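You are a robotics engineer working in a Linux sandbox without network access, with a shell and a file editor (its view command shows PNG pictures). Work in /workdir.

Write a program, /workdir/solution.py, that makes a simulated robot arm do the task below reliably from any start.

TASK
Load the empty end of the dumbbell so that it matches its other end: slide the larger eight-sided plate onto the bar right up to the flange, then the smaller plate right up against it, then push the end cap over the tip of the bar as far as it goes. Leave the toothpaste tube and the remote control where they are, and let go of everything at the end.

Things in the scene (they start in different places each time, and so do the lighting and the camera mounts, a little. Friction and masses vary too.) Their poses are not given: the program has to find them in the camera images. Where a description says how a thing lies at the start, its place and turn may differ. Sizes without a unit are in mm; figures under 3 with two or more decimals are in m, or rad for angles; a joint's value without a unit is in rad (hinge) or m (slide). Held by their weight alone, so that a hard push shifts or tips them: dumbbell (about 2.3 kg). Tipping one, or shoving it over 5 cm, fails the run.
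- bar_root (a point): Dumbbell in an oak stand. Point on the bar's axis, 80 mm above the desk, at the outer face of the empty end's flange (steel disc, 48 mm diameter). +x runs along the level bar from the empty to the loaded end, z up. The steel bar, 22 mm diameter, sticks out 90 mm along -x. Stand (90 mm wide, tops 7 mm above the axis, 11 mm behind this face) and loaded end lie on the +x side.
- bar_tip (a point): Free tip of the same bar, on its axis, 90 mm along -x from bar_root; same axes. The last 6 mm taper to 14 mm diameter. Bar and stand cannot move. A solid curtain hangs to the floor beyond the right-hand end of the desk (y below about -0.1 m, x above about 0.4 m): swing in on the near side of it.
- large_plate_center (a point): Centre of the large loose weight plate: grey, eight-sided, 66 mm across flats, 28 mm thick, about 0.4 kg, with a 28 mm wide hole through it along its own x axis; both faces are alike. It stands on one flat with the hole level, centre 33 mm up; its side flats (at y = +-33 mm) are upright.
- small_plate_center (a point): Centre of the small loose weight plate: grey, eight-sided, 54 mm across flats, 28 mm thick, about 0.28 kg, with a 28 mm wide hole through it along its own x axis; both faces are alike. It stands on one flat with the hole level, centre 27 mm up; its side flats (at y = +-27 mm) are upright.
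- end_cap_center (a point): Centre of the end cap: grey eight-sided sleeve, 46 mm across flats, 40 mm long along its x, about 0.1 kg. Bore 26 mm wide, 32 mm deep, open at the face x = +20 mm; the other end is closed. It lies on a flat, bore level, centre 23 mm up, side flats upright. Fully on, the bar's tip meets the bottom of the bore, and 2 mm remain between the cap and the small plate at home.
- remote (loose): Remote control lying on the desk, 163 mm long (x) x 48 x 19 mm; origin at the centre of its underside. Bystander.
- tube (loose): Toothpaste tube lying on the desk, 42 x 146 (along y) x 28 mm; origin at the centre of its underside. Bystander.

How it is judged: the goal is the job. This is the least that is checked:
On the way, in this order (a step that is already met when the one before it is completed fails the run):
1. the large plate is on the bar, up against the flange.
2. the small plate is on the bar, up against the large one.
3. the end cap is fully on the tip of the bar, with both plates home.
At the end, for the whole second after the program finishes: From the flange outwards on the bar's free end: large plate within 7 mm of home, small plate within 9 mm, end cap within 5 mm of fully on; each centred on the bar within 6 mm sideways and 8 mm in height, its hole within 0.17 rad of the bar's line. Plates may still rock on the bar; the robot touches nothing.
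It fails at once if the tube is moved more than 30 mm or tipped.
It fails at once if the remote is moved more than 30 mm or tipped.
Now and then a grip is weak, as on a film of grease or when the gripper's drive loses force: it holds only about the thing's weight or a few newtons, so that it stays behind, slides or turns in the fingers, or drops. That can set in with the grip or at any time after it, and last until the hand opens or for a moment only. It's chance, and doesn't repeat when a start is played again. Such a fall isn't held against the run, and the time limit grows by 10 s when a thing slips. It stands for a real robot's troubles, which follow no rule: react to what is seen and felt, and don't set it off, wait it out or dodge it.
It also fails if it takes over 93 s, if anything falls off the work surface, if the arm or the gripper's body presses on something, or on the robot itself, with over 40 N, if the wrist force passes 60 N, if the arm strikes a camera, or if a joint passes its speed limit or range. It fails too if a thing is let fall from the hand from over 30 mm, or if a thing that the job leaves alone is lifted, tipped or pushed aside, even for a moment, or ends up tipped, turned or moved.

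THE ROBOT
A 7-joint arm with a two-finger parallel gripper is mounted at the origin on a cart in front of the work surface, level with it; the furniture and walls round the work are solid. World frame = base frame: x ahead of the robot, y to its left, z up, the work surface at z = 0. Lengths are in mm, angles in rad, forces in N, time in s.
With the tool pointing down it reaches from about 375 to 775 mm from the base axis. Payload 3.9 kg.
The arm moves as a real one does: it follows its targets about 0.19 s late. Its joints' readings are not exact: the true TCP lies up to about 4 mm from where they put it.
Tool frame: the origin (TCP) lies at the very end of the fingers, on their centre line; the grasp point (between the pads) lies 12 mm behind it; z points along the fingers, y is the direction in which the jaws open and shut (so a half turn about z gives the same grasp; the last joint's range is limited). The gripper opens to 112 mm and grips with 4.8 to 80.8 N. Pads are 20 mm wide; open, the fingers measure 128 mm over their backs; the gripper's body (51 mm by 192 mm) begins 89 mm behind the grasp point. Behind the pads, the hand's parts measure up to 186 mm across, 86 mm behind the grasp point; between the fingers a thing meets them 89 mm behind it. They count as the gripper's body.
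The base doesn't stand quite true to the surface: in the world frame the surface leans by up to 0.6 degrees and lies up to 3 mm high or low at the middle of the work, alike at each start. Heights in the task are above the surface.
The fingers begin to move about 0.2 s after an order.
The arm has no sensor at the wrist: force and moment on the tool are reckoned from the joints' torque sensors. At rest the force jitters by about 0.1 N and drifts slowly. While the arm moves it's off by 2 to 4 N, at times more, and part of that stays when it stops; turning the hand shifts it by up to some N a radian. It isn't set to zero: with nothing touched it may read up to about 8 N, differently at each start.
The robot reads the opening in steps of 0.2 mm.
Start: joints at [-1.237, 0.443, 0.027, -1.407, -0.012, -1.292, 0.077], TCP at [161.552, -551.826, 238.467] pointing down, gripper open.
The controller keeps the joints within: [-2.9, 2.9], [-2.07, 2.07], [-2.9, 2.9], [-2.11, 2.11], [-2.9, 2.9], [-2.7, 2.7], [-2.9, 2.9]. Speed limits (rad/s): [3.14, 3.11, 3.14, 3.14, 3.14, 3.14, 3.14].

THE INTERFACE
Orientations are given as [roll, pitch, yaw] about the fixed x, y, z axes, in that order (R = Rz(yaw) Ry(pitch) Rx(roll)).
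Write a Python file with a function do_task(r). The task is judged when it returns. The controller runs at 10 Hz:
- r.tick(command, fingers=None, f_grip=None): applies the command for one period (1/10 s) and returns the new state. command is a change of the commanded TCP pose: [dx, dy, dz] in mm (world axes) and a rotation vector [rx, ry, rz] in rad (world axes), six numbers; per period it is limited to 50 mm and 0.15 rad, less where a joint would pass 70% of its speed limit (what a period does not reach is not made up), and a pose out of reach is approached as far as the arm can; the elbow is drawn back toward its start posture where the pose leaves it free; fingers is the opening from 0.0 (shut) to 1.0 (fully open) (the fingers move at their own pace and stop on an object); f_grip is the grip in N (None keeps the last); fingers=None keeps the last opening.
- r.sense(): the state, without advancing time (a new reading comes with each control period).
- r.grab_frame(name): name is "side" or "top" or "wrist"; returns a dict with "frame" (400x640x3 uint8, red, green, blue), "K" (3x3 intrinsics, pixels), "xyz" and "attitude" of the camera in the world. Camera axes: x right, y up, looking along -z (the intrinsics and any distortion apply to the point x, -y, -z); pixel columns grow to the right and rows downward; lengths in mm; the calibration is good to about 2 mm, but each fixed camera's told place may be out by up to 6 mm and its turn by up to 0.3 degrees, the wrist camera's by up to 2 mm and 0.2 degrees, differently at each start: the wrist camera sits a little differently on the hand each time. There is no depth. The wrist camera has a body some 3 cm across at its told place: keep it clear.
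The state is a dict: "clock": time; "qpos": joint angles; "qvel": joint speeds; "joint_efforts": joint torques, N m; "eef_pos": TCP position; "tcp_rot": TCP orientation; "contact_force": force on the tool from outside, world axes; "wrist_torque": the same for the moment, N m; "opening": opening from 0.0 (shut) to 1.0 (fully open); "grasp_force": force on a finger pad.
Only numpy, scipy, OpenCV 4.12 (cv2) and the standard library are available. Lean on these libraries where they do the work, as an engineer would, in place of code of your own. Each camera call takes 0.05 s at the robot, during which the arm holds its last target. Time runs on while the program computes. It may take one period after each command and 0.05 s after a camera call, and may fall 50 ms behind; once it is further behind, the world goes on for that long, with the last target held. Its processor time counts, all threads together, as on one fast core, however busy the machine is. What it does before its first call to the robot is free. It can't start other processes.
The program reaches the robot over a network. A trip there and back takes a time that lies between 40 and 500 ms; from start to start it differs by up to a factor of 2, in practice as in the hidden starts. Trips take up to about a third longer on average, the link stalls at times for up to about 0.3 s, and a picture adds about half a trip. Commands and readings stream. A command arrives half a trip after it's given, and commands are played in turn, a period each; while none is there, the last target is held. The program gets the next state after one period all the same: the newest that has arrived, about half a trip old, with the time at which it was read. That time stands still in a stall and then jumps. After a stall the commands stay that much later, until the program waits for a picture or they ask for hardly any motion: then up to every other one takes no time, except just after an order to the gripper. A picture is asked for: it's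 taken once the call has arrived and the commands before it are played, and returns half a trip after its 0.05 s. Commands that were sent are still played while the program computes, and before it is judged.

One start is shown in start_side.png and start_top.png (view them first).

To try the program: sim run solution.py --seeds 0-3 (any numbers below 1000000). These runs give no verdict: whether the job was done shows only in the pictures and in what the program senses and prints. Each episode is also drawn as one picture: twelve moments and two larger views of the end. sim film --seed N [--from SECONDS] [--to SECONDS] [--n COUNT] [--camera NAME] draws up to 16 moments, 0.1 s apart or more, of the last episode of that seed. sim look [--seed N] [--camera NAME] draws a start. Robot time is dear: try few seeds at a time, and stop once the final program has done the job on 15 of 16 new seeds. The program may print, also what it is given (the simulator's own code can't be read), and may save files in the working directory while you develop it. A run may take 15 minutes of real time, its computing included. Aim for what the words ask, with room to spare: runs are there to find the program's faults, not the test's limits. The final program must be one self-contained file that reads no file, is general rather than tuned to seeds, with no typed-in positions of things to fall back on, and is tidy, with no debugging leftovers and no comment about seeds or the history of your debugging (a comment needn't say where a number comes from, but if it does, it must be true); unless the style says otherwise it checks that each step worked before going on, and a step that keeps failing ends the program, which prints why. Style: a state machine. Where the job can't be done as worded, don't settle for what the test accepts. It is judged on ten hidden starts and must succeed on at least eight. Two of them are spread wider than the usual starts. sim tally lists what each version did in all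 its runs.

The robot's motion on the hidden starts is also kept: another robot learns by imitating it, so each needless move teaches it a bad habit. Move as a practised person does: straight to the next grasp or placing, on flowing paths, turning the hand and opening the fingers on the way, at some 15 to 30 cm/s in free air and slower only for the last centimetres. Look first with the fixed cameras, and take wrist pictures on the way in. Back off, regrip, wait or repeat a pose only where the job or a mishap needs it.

View /workdir/start_side.png

View /workdir/start_top.png

```bash
cd /workdir; ls -la; sim --help; sim run --help; sim look --help; sim film --help; nproc; python3 -V; python3 -c "import scipy, numpy; print(scipy.__version__, numpy.__version__)"; pip list 2>/dev/null
```

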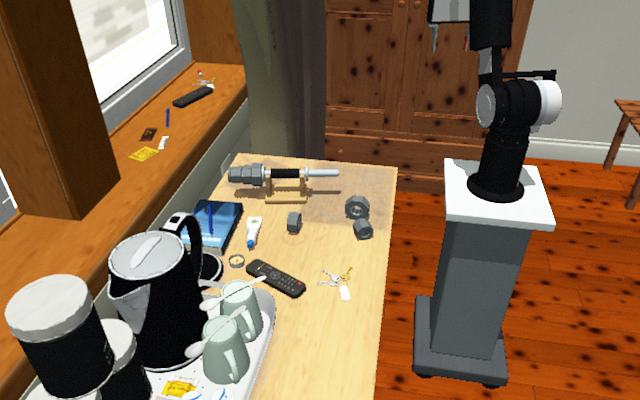

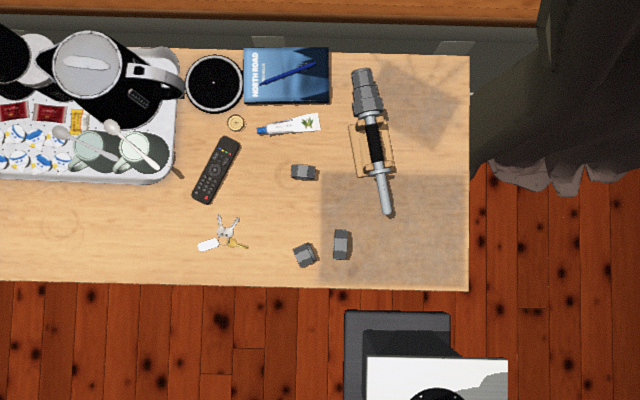

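```text
total 876
drwxr-xr-x  3 agent agent   4096 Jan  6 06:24 .
drwxr-xr-x 23 root  root    4096 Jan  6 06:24 ..
drwxr-xr-x  2 agent agent   4096 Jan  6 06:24 pics
-rw-r--r--  1 agent agent 430109 Jan  1  1970 start_side.png
-rw-r--r--  1 agent agent 447804 Jan  1  1970 start_top.png
usage: sim [-h] {run,look,film,tally} ...

positional arguments:
  {run,look,film,tally}

options:
  -h, --help            show this help message and exit
usage: sim run [-h] [--seeds SEEDS] [--film] program

positional arguments:
  program

options:
  -h, --help     show this help message and exit
  --seeds SEEDS
  --film
usage: sim look [-h] [--seed SEED] [--camera CAMERA]

options:
  -h, --help       show this help message and exit
  --seed SEED
  --camera CAMERA
usage: sim film [-h] [--seed SEED] [--from START] [--to STOP] [--n N]
                [--camera CAMERA]

options:
  -h, --help       show this help message and exit
  --seed SEED
  --from START
  --to STOP
  --n N
  --camera CAMERA
4
Python 3.13.15
1.16.1 2.3.5
```

```bash
cd /workdir; for s in 0 1 2 3 4 5 6 7; do sim look --seed $s --camera top; done; sim look --seed 0 --camera wrist;  sim look --seed 0; ls -la . pics; sim tally
```

```text
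picture: /workdir/pics/look_1.png
picture: /workdir/pics/look_2.png
picture: /workdir/pics/look_3.png
picture: /workdir/pics/look_4.png
picture: /workdir/pics/look_5.png
picture: /workdir/pics/look_6.png
picture: /workdir/pics/look_7.png
picture: /workdir/pics/look_8.png
picture: /workdir/pics/look_9.png
picture: /workdir/pics/look_10.png
.:
total 876
drwxr-xr-x  3 agent agent   4096 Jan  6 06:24 .
drwxr-xr-x 23 root  root    4096 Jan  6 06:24 ..
drwxr-xr-x  2 agent agent   4096 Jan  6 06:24 pics
-rw-r--r--  1 agent agent 430109 Jan  1  1970 start_side.png
-rw-r--r--  1 agent agent 447804 Jan  1  1970 start_top.png

pics:
total 4280
drwxr-xr-x 2 agent agent   4096 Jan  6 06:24 .
drwxr-xr-x 3 agent agent   4096 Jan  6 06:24 ..
-rw-r--r-- 1 agent agent 444744 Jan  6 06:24 look_1.png
-rw-r--r-- 1 agent agent 424296 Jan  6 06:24 look_10.png
-rw-r--r-- 1 agent agent 449952 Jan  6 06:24 look_2.png
-rw-r--r-- 1 agent agent 447166 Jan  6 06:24 look_3.png
-rw-r--r-- 1 agent agent 449283 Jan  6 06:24 look_4.png
-rw-r--r-- 1 agent agent 446160 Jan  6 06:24 look_5.png
-rw-r--r-- 1 agent agent 449985 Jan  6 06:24 look_6.png
-rw-r--r-- 1 agent agent 448152 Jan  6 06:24 look_7.png
-rw-r--r-- 1 agent agent 451860 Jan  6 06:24 look_8.png
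-rw-r--r-- 1 agent agent 346951 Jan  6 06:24 look_9.png
no runs yet
```

```bash
cd /workdir; python3 -c "
import cv2,numpy as np
ims=[cv2.imread(f'pics/look_{i}.png') for i in range(1,11)]
print([i.shape for i in ims])
cv2.imwrite('m.png',np.vstack([np.hstack(ims[i:i+2]) for i in range(0,10,2)]))"
```

View /workdir/m.png

```text
[(400, 640, 3), (400, 640, 3), (400, 640, 3), (400, 640, 3), (400, 640, 3), (400, 640, 3), (400, 640, 3), (400, 640, 3), (400, 640, 3), (400, 640, 3)]
```

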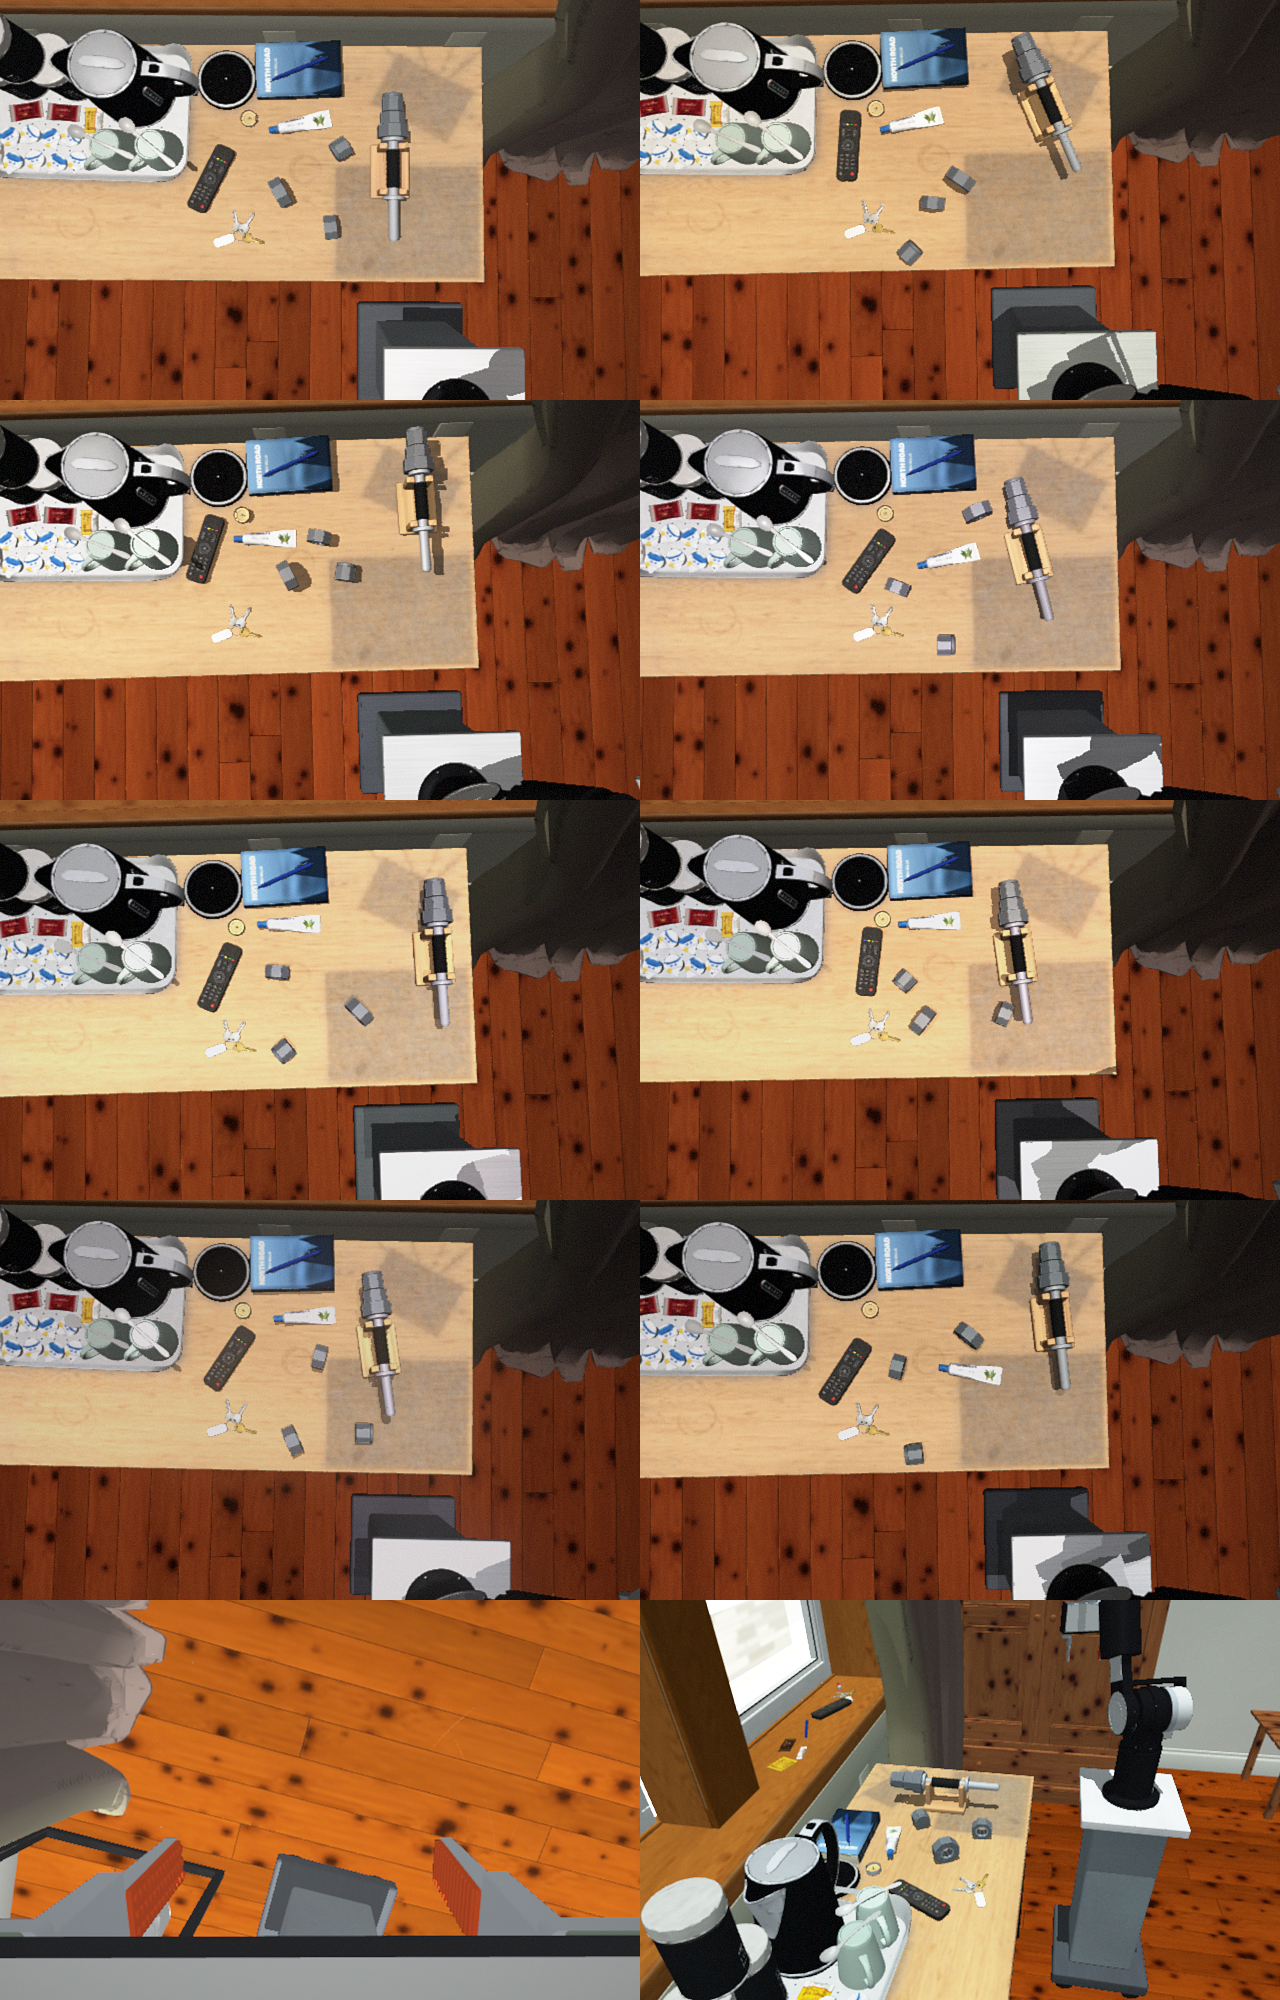

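```bash
cd /workdir; mkdir -p data; cat > probe0.py <<'E'
import numpy as np, pickle, time, os
def do_task(r):
    s=r.sense(); print(s)
    d={}
    for n in ("top","side","wrist"):
        f=r.grab_frame(n); d[n]=f
        print(n,{k:v for k,v in f.items() if k!='frame'}, r.sense()['clock'])
    d['s']=s
    pickle.dump(d,open(f'/workdir/data/p0_{time.time():.0f}_{np.random.randint(1000)}_{abs(d["top"]["xyz"][0]):.2f}.pkl','wb'))
E
sim run probe0.py --seeds 0-1; ls data pics
```

```text
seed 0: ran (1.64 s)
  peaks (forces smoothed over 0.04 s; joint_speed as a share of its limit): {'wrist_N': 0.02, 'joint_speed': 0.0}
  printed:
    {'clock': 0.0, 'qpos': array([-1.23710885,  0.44351061,  0.02752672, -1.40801998, -0.01209755,
           -1.29164895,  0.07703601]), 'qvel': array([-3.15187892e-03, -1.47876886e-03, -2.89559245e-03,  6.63350391e-05,
            1.58175582e-03,  5.05370377e-03,  4.74189535e-04]), 'joint_efforts': array([ -1.63468585, -42.27322775,  -2.80378254,  14.26520829,
            -1.41035503,   0.2748478 ,   0.09146164]), 'eef_pos': array([ 161.52093723, -551.45528393,  237.83892405]), 'tcp_rot': array([-3.14151612e+00,  1.43008590e-03, -1.28593000e+00]), 'contact_force': array([ 1.84273916,  1.50369579, -2.38868166]), 'wrist_torque': array([ 0.25438239, -0.2013402 ,  0.06877283]), 'grasp_force': 0.0, 'opening': 1.0000089206066012}
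    top {'K': array([[599.61270701,   0.        , 322.22382411],
           [  0.        , 599.61270701, 185.67722589],
           [  0.        ,   0.        ,   1.        ]]), 'xyz': array([ 417.5026702 ,  296.79366738, 1387.17221281]), 'attitude': array([ 0.07609379,  0.00448301, -1.56810361])} 0.1
    side {'K': array([[485.97910325,   0.        , 315.12185181],
           [  0.        , 485.97910325, 205.95264068],
           [  0.        ,   0.        ,   1.        ]]), 'xyz': array([ 276.39924366, 1346.48856857,  830.75872289]), 'attitude': array([ 0.96667147,  0.01869619, -2.95083071])} 0.2167
    wrist {'K': array([[447.52668359,   0.        , 324.03576686],
           [  0.        , 447.52668359, 198.96302075],
           [  0.        ,   0.        ,   1.        ]]), 'xyz': array([ 174.48131869, -624.60314691,  428.91595276]), 'attitude': array([-2.39618269e-01,  5.21226410e-04, -2.85666184e+00])} 0.325
seed 1: ran (1.66 s)
  peaks (forces smoothed over 0.04 s; joint_speed as a share of its limit): {'wrist_N': 0.02, 'joint_speed': 0.0}
  printed:
    {'clock': 0.0, 'qpos': array([-1.23708591,  0.44353163,  0.02749473, -1.40804281, -0.01209107,
           -1.29158829,  0.07699067]), 'qvel': array([-0.00267651, -0.0002715 ,  0.00330651,  0.00287859,  0.00198982,
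            0.00258617,  0.00140552]), 'joint_efforts': array([ 3.76977640e-01, -4.16544639e+01, -1.27390088e+00,  1.26155734e+01,
           -5.32138101e-01, -3.70616621e-01, -4.84287705e-03]), 'eef_pos': array([ 161.52214973, -551.46282333,  237.81949574]), 'tcp_rot': array([-3.14152159e+00,  1.41316626e-03, -1.28589216e+00]), 'contact_force': array([-0.3391367 , -2.88661806, -0.65515998]), 'wrist_torque': array([-0.01661205,  0.00011521, -0.02124742]), 'grasp_force': 0.0, 'opening': 1.0000089206066012}
    top {'K': array([[599.61270701,   0.        , 322.22382411],
           [  0.        , 599.61270701, 185.67722589],
           [  0.        ,   0.        ,   1.        ]]), 'xyz': array([ 417.3073522 ,  286.13047324, 1382.62237079]), 'attitude': array([ 5.14704877e-02,  5.19716202e-04, -1.59011604e+00])} 0.0917
    side {'K': array([[485.97910325,   0.        , 315.12185181],
           [  0.        , 485.97910325, 205.95264068],
           [  0.        ,   0.        ,   1.        ]]), 'xyz': array([ 293.83495145, 1351.33899172,  854.1014302 ]), 'attitude': array([ 0.95021878,  0.01369259, -2.96806956])} 0.2167
    wrist {'K': array([[447.52668359,   0.        , 324.03576686],
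           [  0.        , 447.52668359, 198.96302075],
           [  0.        ,   0.        ,   1.        ]]), 'xyz': array([ 174.48045917, -624.6033859 ,  428.91516366]), 'attitude': array([-2.39618202e-01,  5.21096927e-04, -2.85666213e+00])} 0.3333
2 run
data:
p0_1799216699_365_417.31.pkl
p0_1799216699_712_417.50.pkl

pics:
look_1.png
look_10.png
look_2.png
look_3.png
look_4.png
look_5.png
look_6.png
look_7.png
look_8.png
look_9.png
```

```bash
cd /workdir; cat > u.py <<'E'
import numpy as np, cv2, pickle, glob
from scipy.spatial.transform import Rotation as Ro
def Rm(a): return Ro.from_euler('xyz',a).as_matrix()
def proj(f,P):
    q=(np.asarray(P,float)-f['xyz'])@Rm(f['attitude'])*[1,-1,-1]
    q=q@f['K'].T
    return q[...,:2]/q[...,2:]
def ray(f,u,v):
    return Rm(f['attitude'])@(np.linalg.inv(f['K'])@[u,v,1]*[1,-1,-1])
def back(f,u,v,z):
    d=ray(f,u,v); return f['xyz']+d*(z-f['xyz'][2])/d[2]
E
python3 -c "
from u import *
d=pickle.load(open(glob.glob('data/p0*417.50.pkl')[0],'rb'))
out=[]
for n in ('top','side','wrist'):
    f=d[n]; im=f['frame'][...,::-1].copy()
    im=cv2.resize(im,None,fx=2,fy=2,interpolation=cv2.INTER_CUBIC)
    for x,c in ((400,(0,0,255)),(500,(0,255,0)),(600,(255,0,0))):
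      for y in (-100,-300):
        p=proj(f,[[x,y,z] for z in (-750,0,300)])*2
        cv2.polylines(im,[p.astype(np.int32)],False,c,1)
        for q in p: cv2.circle(im,tuple(q.astype(int).tolist()),3,c)
    out.append(im)
cv2.imwrite('m.png',np.vstack(out[:2]))
f=d['wrist']
for z in (-700,-800): print(back(f,162,40,z),back(f,128,200,z), back(d['top'],530,185,z),back(d['top'],490,160,z))
"
```

View /workdir/m.png

```text
[ 579.05637896 -626.15452702 -700.        ] [ 585.64580253 -213.81912334 -700.        ] [ 580.67691177 -417.70141787 -700.        ] [ 668.06623343 -280.06787314 -700.        ]
[ 614.89386175 -626.29194912 -800.        ] [ 622.06698011 -177.43164715 -800.        ] [ 588.49486951 -451.93410268 -800.        ] [ 680.07116343 -307.70629881 -800.        ]
```

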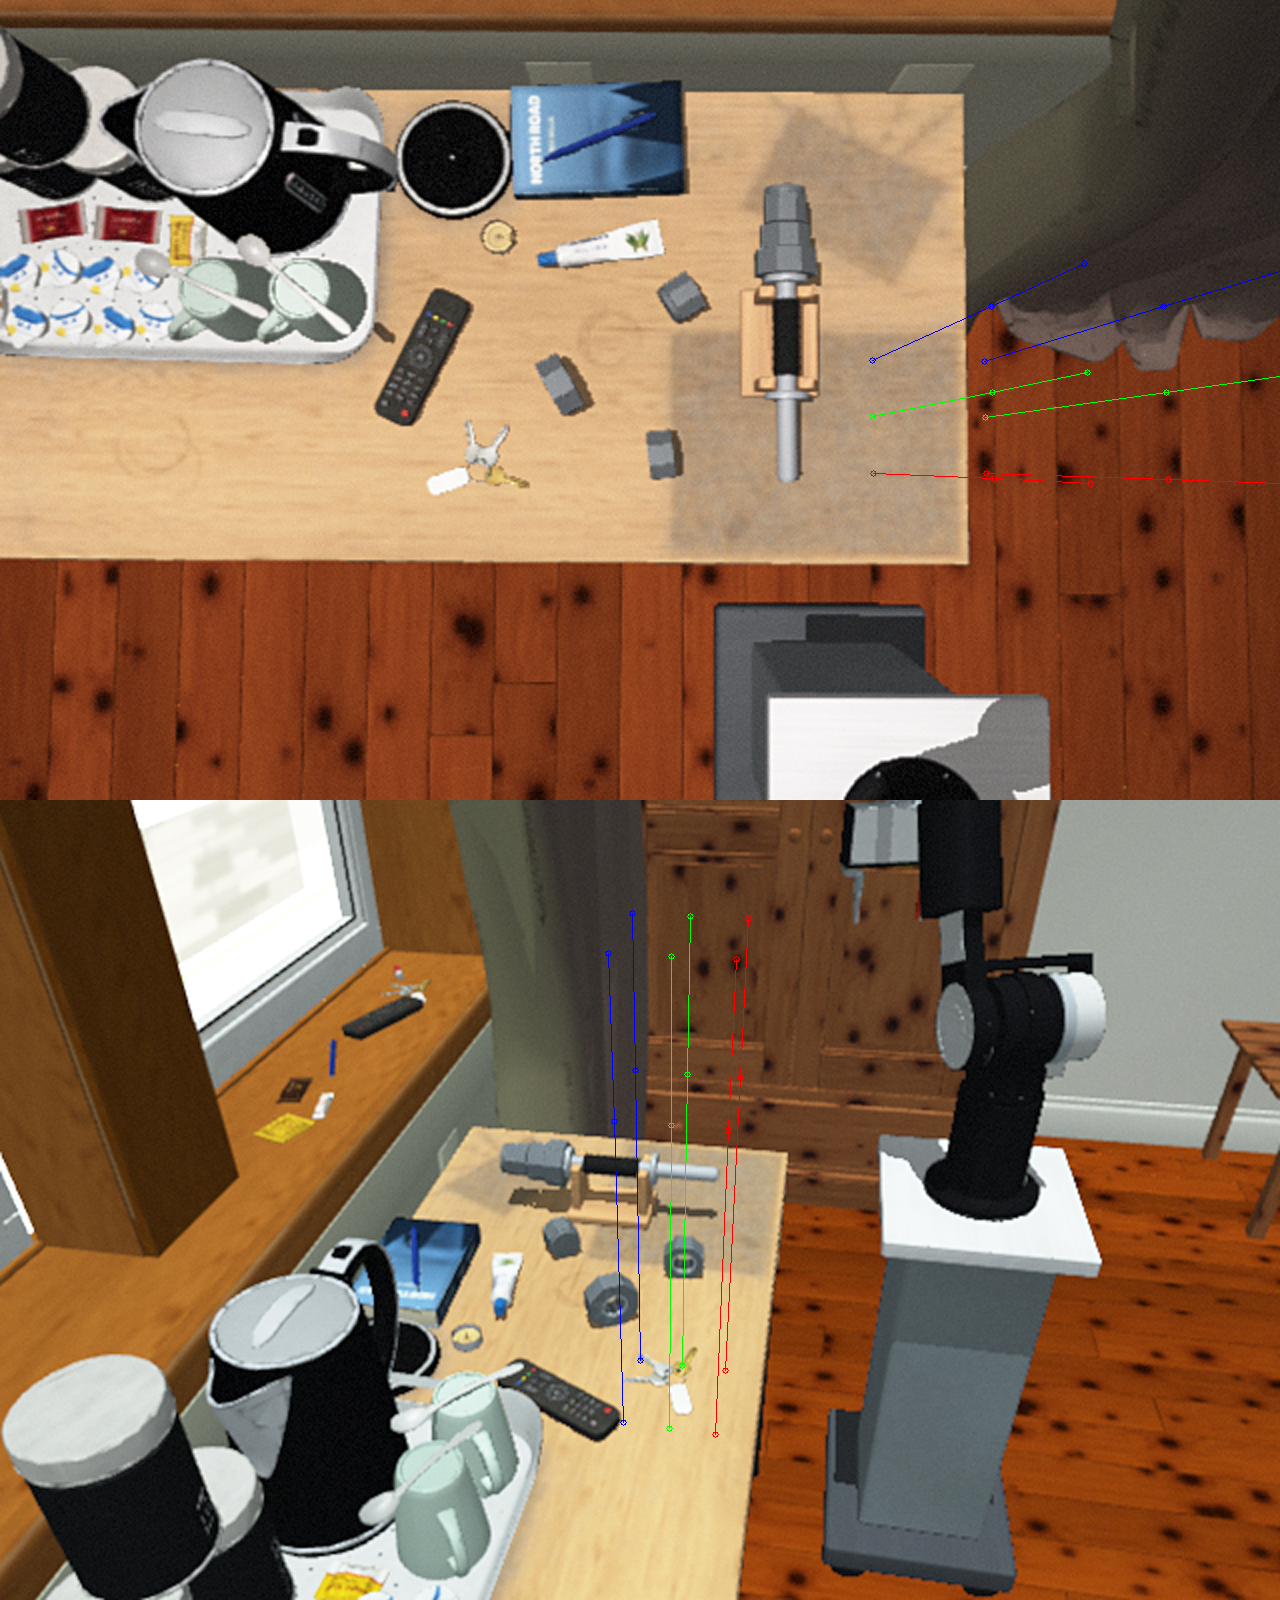

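```bash
cd /workdir; cat > probe1.py <<'E'
import numpy as np, pickle, time
from scipy.spatial.transform import Rotation as Ro
def Rm(a): return Ro.from_euler('xyz',a).as_matrix()
def back(f,u,v,z):
    d=Rm(f['attitude'])@(np.linalg.inv(f['K'])@[u,v,1]*[1,-1,-1]); return f['xyz']+d*(z-f['xyz'][2])/d[2]
def do_task(r):
    log=[];pics=[]
    s=r.sense()
    top=r.grab_frame('top')
    cur=np.array([161.552,-551.826,238.467,-1.286,0.])
    def R(c): return Ro.from_euler('z',c[3])*Ro.from_euler('y',c[4])*Ro.from_euler('x',np.pi)
    def step(n,fg=None):
        nonlocal cur
        s=r.tick(list(n[:3]-cur[:3])+list((R(n)*R(cur).inv()).as_rotvec()),fingers=fg); cur=n.copy(); log.append((n.copy(),s)); return s
    def pic(tag,n='wrist'):
        f=r.grab_frame(n); pics.append((tag,n,f,r.sense(),len(log)))
    def go(t,fg=None,hold=5,mid=None):
        t=np.array(t,float); a=cur.copy()
        n=int(max(np.linalg.norm(t[:3]-a[:3])/20,abs(t[3:]-a[3:]).max()/0.085,5))+1
        for i in range(1,n+1):
            u=(1-np.cos(np.pi*i/n))/2; step(a+(t-a)*u,fg)
            if mid and i==n//2: pic(mid)
        for i in range(hold): step(t)
    def rep(tag):
        s=log[-1][1]; print(tag,cur.round(2),(s['eef_pos']-cur[:3]).round(2),s['tcp_rot'].round(3),s['qpos'].round(2),s['contact_force'].round(1))
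    go([380,-200,220,-.5,0],hold=0); go([400,100,200,0,0]); rep('a'); pic('a')
    root=back(top,394,199,80); print(root)
    go([root[0]-120,root[1],130,0,0],mid='moving'); rep('bar130'); pic('bar130');pic('bar130','side');pic('bar130','top')
    go([root[0]-120,root[1],80,0,0],fg=0.6); rep('bar80'); pic('bar80');pic('bar80','side')
    go([root[0]-180,root[1],70,0,0],fg=0.0); rep('near'); pic('near')
    go([root[0]-120,root[1],150,0,0],fg=1.0)
    for nm,uv,yaw in (('small',(332,227),1.6),('large',(281,192),-1.1),('cap',(342,149),0.5)):
        p=back(top,*uv,40); print(p)
        go([p[0],p[1],150,yaw,0],mid='moving'); rep(nm); pic(nm)
        go([p[0],p[1],110,yaw,0]); rep(nm); pic(nm+'low'); pic(nm,'side')
        go([p[0],p[1],150,yaw,0],hold=0)
    go([480,300,170,0.56+2.6,0]);rep('lim'); pic('lim')
    go([480,300,170,0.56+2.9,0]);rep('lim')
    go([480,300,170,0.56+3.14,0]);rep('lim')
    go([480,300,170,0.56+3.3,0],hold=15);rep('lim')
    go([480,300,170,0.56,0],hold=10);rep('back')
    go([480,300,170,0.56,0.6],hold=5);rep('tilt');pic('tilt','side')
    go([480,300,170,0.56,-0.6],hold=5);rep('tilt');pic('tilt','side')
    pickle.dump((log,pics,top),open('/workdir/data/p1.pkl','wb'))
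E
sim run probe1.py --seeds 0
```

```text
seed 0: ran (42.77 s)
  peaks (forces smoothed over 0.04 s; joint_speed as a share of its limit): {'wrist_N': 1.66, 'joint_speed': 0.56}
  printed:
    a [400. 100. 200.   0.   0.] [-0.14 -0.65 -0.01] [ 3.141e+00 -0.000e+00 -2.000e-03] [ 0.09  0.11  0.28 -1.97 -0.03 -1.07  0.38] [-5.5 -0.2 -3.4]
    [488.36779957 146.26226589  80.        ]
    bar130 [368.37 146.26 130.     0.     0.  ] [ 0.13 -1.05  0.13] [ 3.139e+00 -1.000e-03 -0.000e+00] [ 0.36  0.19  0.13 -2.09 -0.04 -0.87  0.51] [-5.8 -1.4 -3.4]
    bar80 [368.37 146.26  80.     0.     0.  ] [0.54 0.33 0.54] [-3.141e+00 -1.000e-03  0.000e+00] [ 0.54  0.32 -0.08 -2.1   0.04 -0.73  0.44] [-6.9 -0.1 -3.6]
    near [308.37 146.26  70.     0.     0.  ] [1.74 0.79 0.32] [-3.14e+00 -3.00e-03  1.00e-03] [ 1.14  0.48 -0.73 -2.11  0.48 -0.72  0.09] [-6.1 -1.6 -1.9]
    [427.3615208  280.94763615  40.        ]
    small [427.36 280.95 150.     1.6    0.  ] [0.43 0.25 0.61] [ 3.14e+00 -1.00e-03  1.60e+00] [ 0.75  0.43 -0.13 -1.7   0.06 -1.02 -1.  ] [ -1.3 -10.2  -3.9]
    small [427.36 280.95 110.     1.6    0.  ] [-0.16  0.19 -0.1 ] [-3.141 -0.     1.6  ] [ 0.73  0.47 -0.1  -1.75  0.06 -0.92 -0.99] [ -2.8 -10.9  -2.3]
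    [505.69734773 395.91475701  40.        ]
    large [505.7  395.91 150.    -1.1    0.  ] [ 0.17  0.61 -0.93] [ 3.139e+00 -1.000e-03 -1.098e+00] [ 0.88  0.73 -0.28 -1.23  0.2  -1.21  1.69] [-0.3  2.7 -2.6]
    large [505.7  395.91 110.    -1.1    0.  ] [-0.34 -0.39 -2.04] [ 3.138e+00 -1.000e-03 -1.100e+00] [ 0.81  0.73 -0.16 -1.31  0.12 -1.11  1.74] [ 0.7  2.3 -3.6]
    [603.56161151 258.57012668  40.        ]
    cap [6.0356e+02 2.5857e+02 1.5000e+02 5.0000e-01 0.0000e+00] [ 1.63 -2.66  1.12] [ 3.14e+00 -2.00e-03  4.96e-01] [ 0.33  0.64  0.22 -1.3  -0.14 -1.21  0.06] [-6.  -4.6 -3.8]
    cap [6.0356e+02 2.5857e+02 1.1000e+02 5.0000e-01 0.0000e+00] [-0.29 -0.13  0.08] [3.142 0.    0.5  ] [ 0.37  0.69  0.16 -1.34 -0.11 -1.12  0.04] [-6.2 -5.5 -3.3]
    lim [480.   300.   170.     3.16   0.  ] [-0.87 -0.81  0.38] [-3.140e+00 -1.000e-03 -3.124e+00] [ 0.37  0.43  0.37 -1.62 -0.17 -1.12 -2.38] [ 6.1 -6.6 -2.8]
    lim [480.   300.   170.     3.46   0.  ] [-0.11 -0.14  0.14] [-3.141  0.    -2.823] [ 0.41  0.44  0.31 -1.61 -0.14 -1.12 -2.71] [ 6.4 -5.4 -4.4]
    lim [480.  300.  170.    3.7   0. ] [ 0.49  1.42 -0.8 ] [ 3.139e+00  1.000e-03 -2.585e+00] [ 0.29  0.43  0.47 -1.64 -0.21 -1.12 -2.88] [ 7.  -3.4 -1.2]
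    lim [480.   300.   170.     3.86   0.  ] [0.01 0.03 0.  ] [ 3.142  0.    -2.423] [ 0.02  0.43  0.85 -1.72 -0.35 -1.15 -2.89] [ 6.3 -2.8 -2.2]
    back [480.   300.   170.     0.56   0.  ] [ 0.76  0.99 -0.89] [-3.141e+00  1.000e-03  5.600e-01] [ 0.68  0.5  -0.07 -1.52  0.04 -1.13  0.03] [-5.9 -5.8 -2.3]
    tilt [480.   300.   170.     0.56   0.6 ] [-0.18 -0.16  2.37] [3.141 0.594 0.56 ] [ 0.56  0.94  0.13 -0.84 -0.05 -1.96  0.1 ] [-5.8 -2.   0.4]
    tilt [480.   300.   170.     0.56  -0.6 ] [0.48 0.12 0.1 ] [ 3.141 -0.599  0.56 ] [ 0.9   0.26 -0.27 -2.1   0.07 -0.19  0.03] [-4.3 -3.8 -6.7]
seed 0 drawn, picture: /workdir/pics/film_3_0.png
1 run
```

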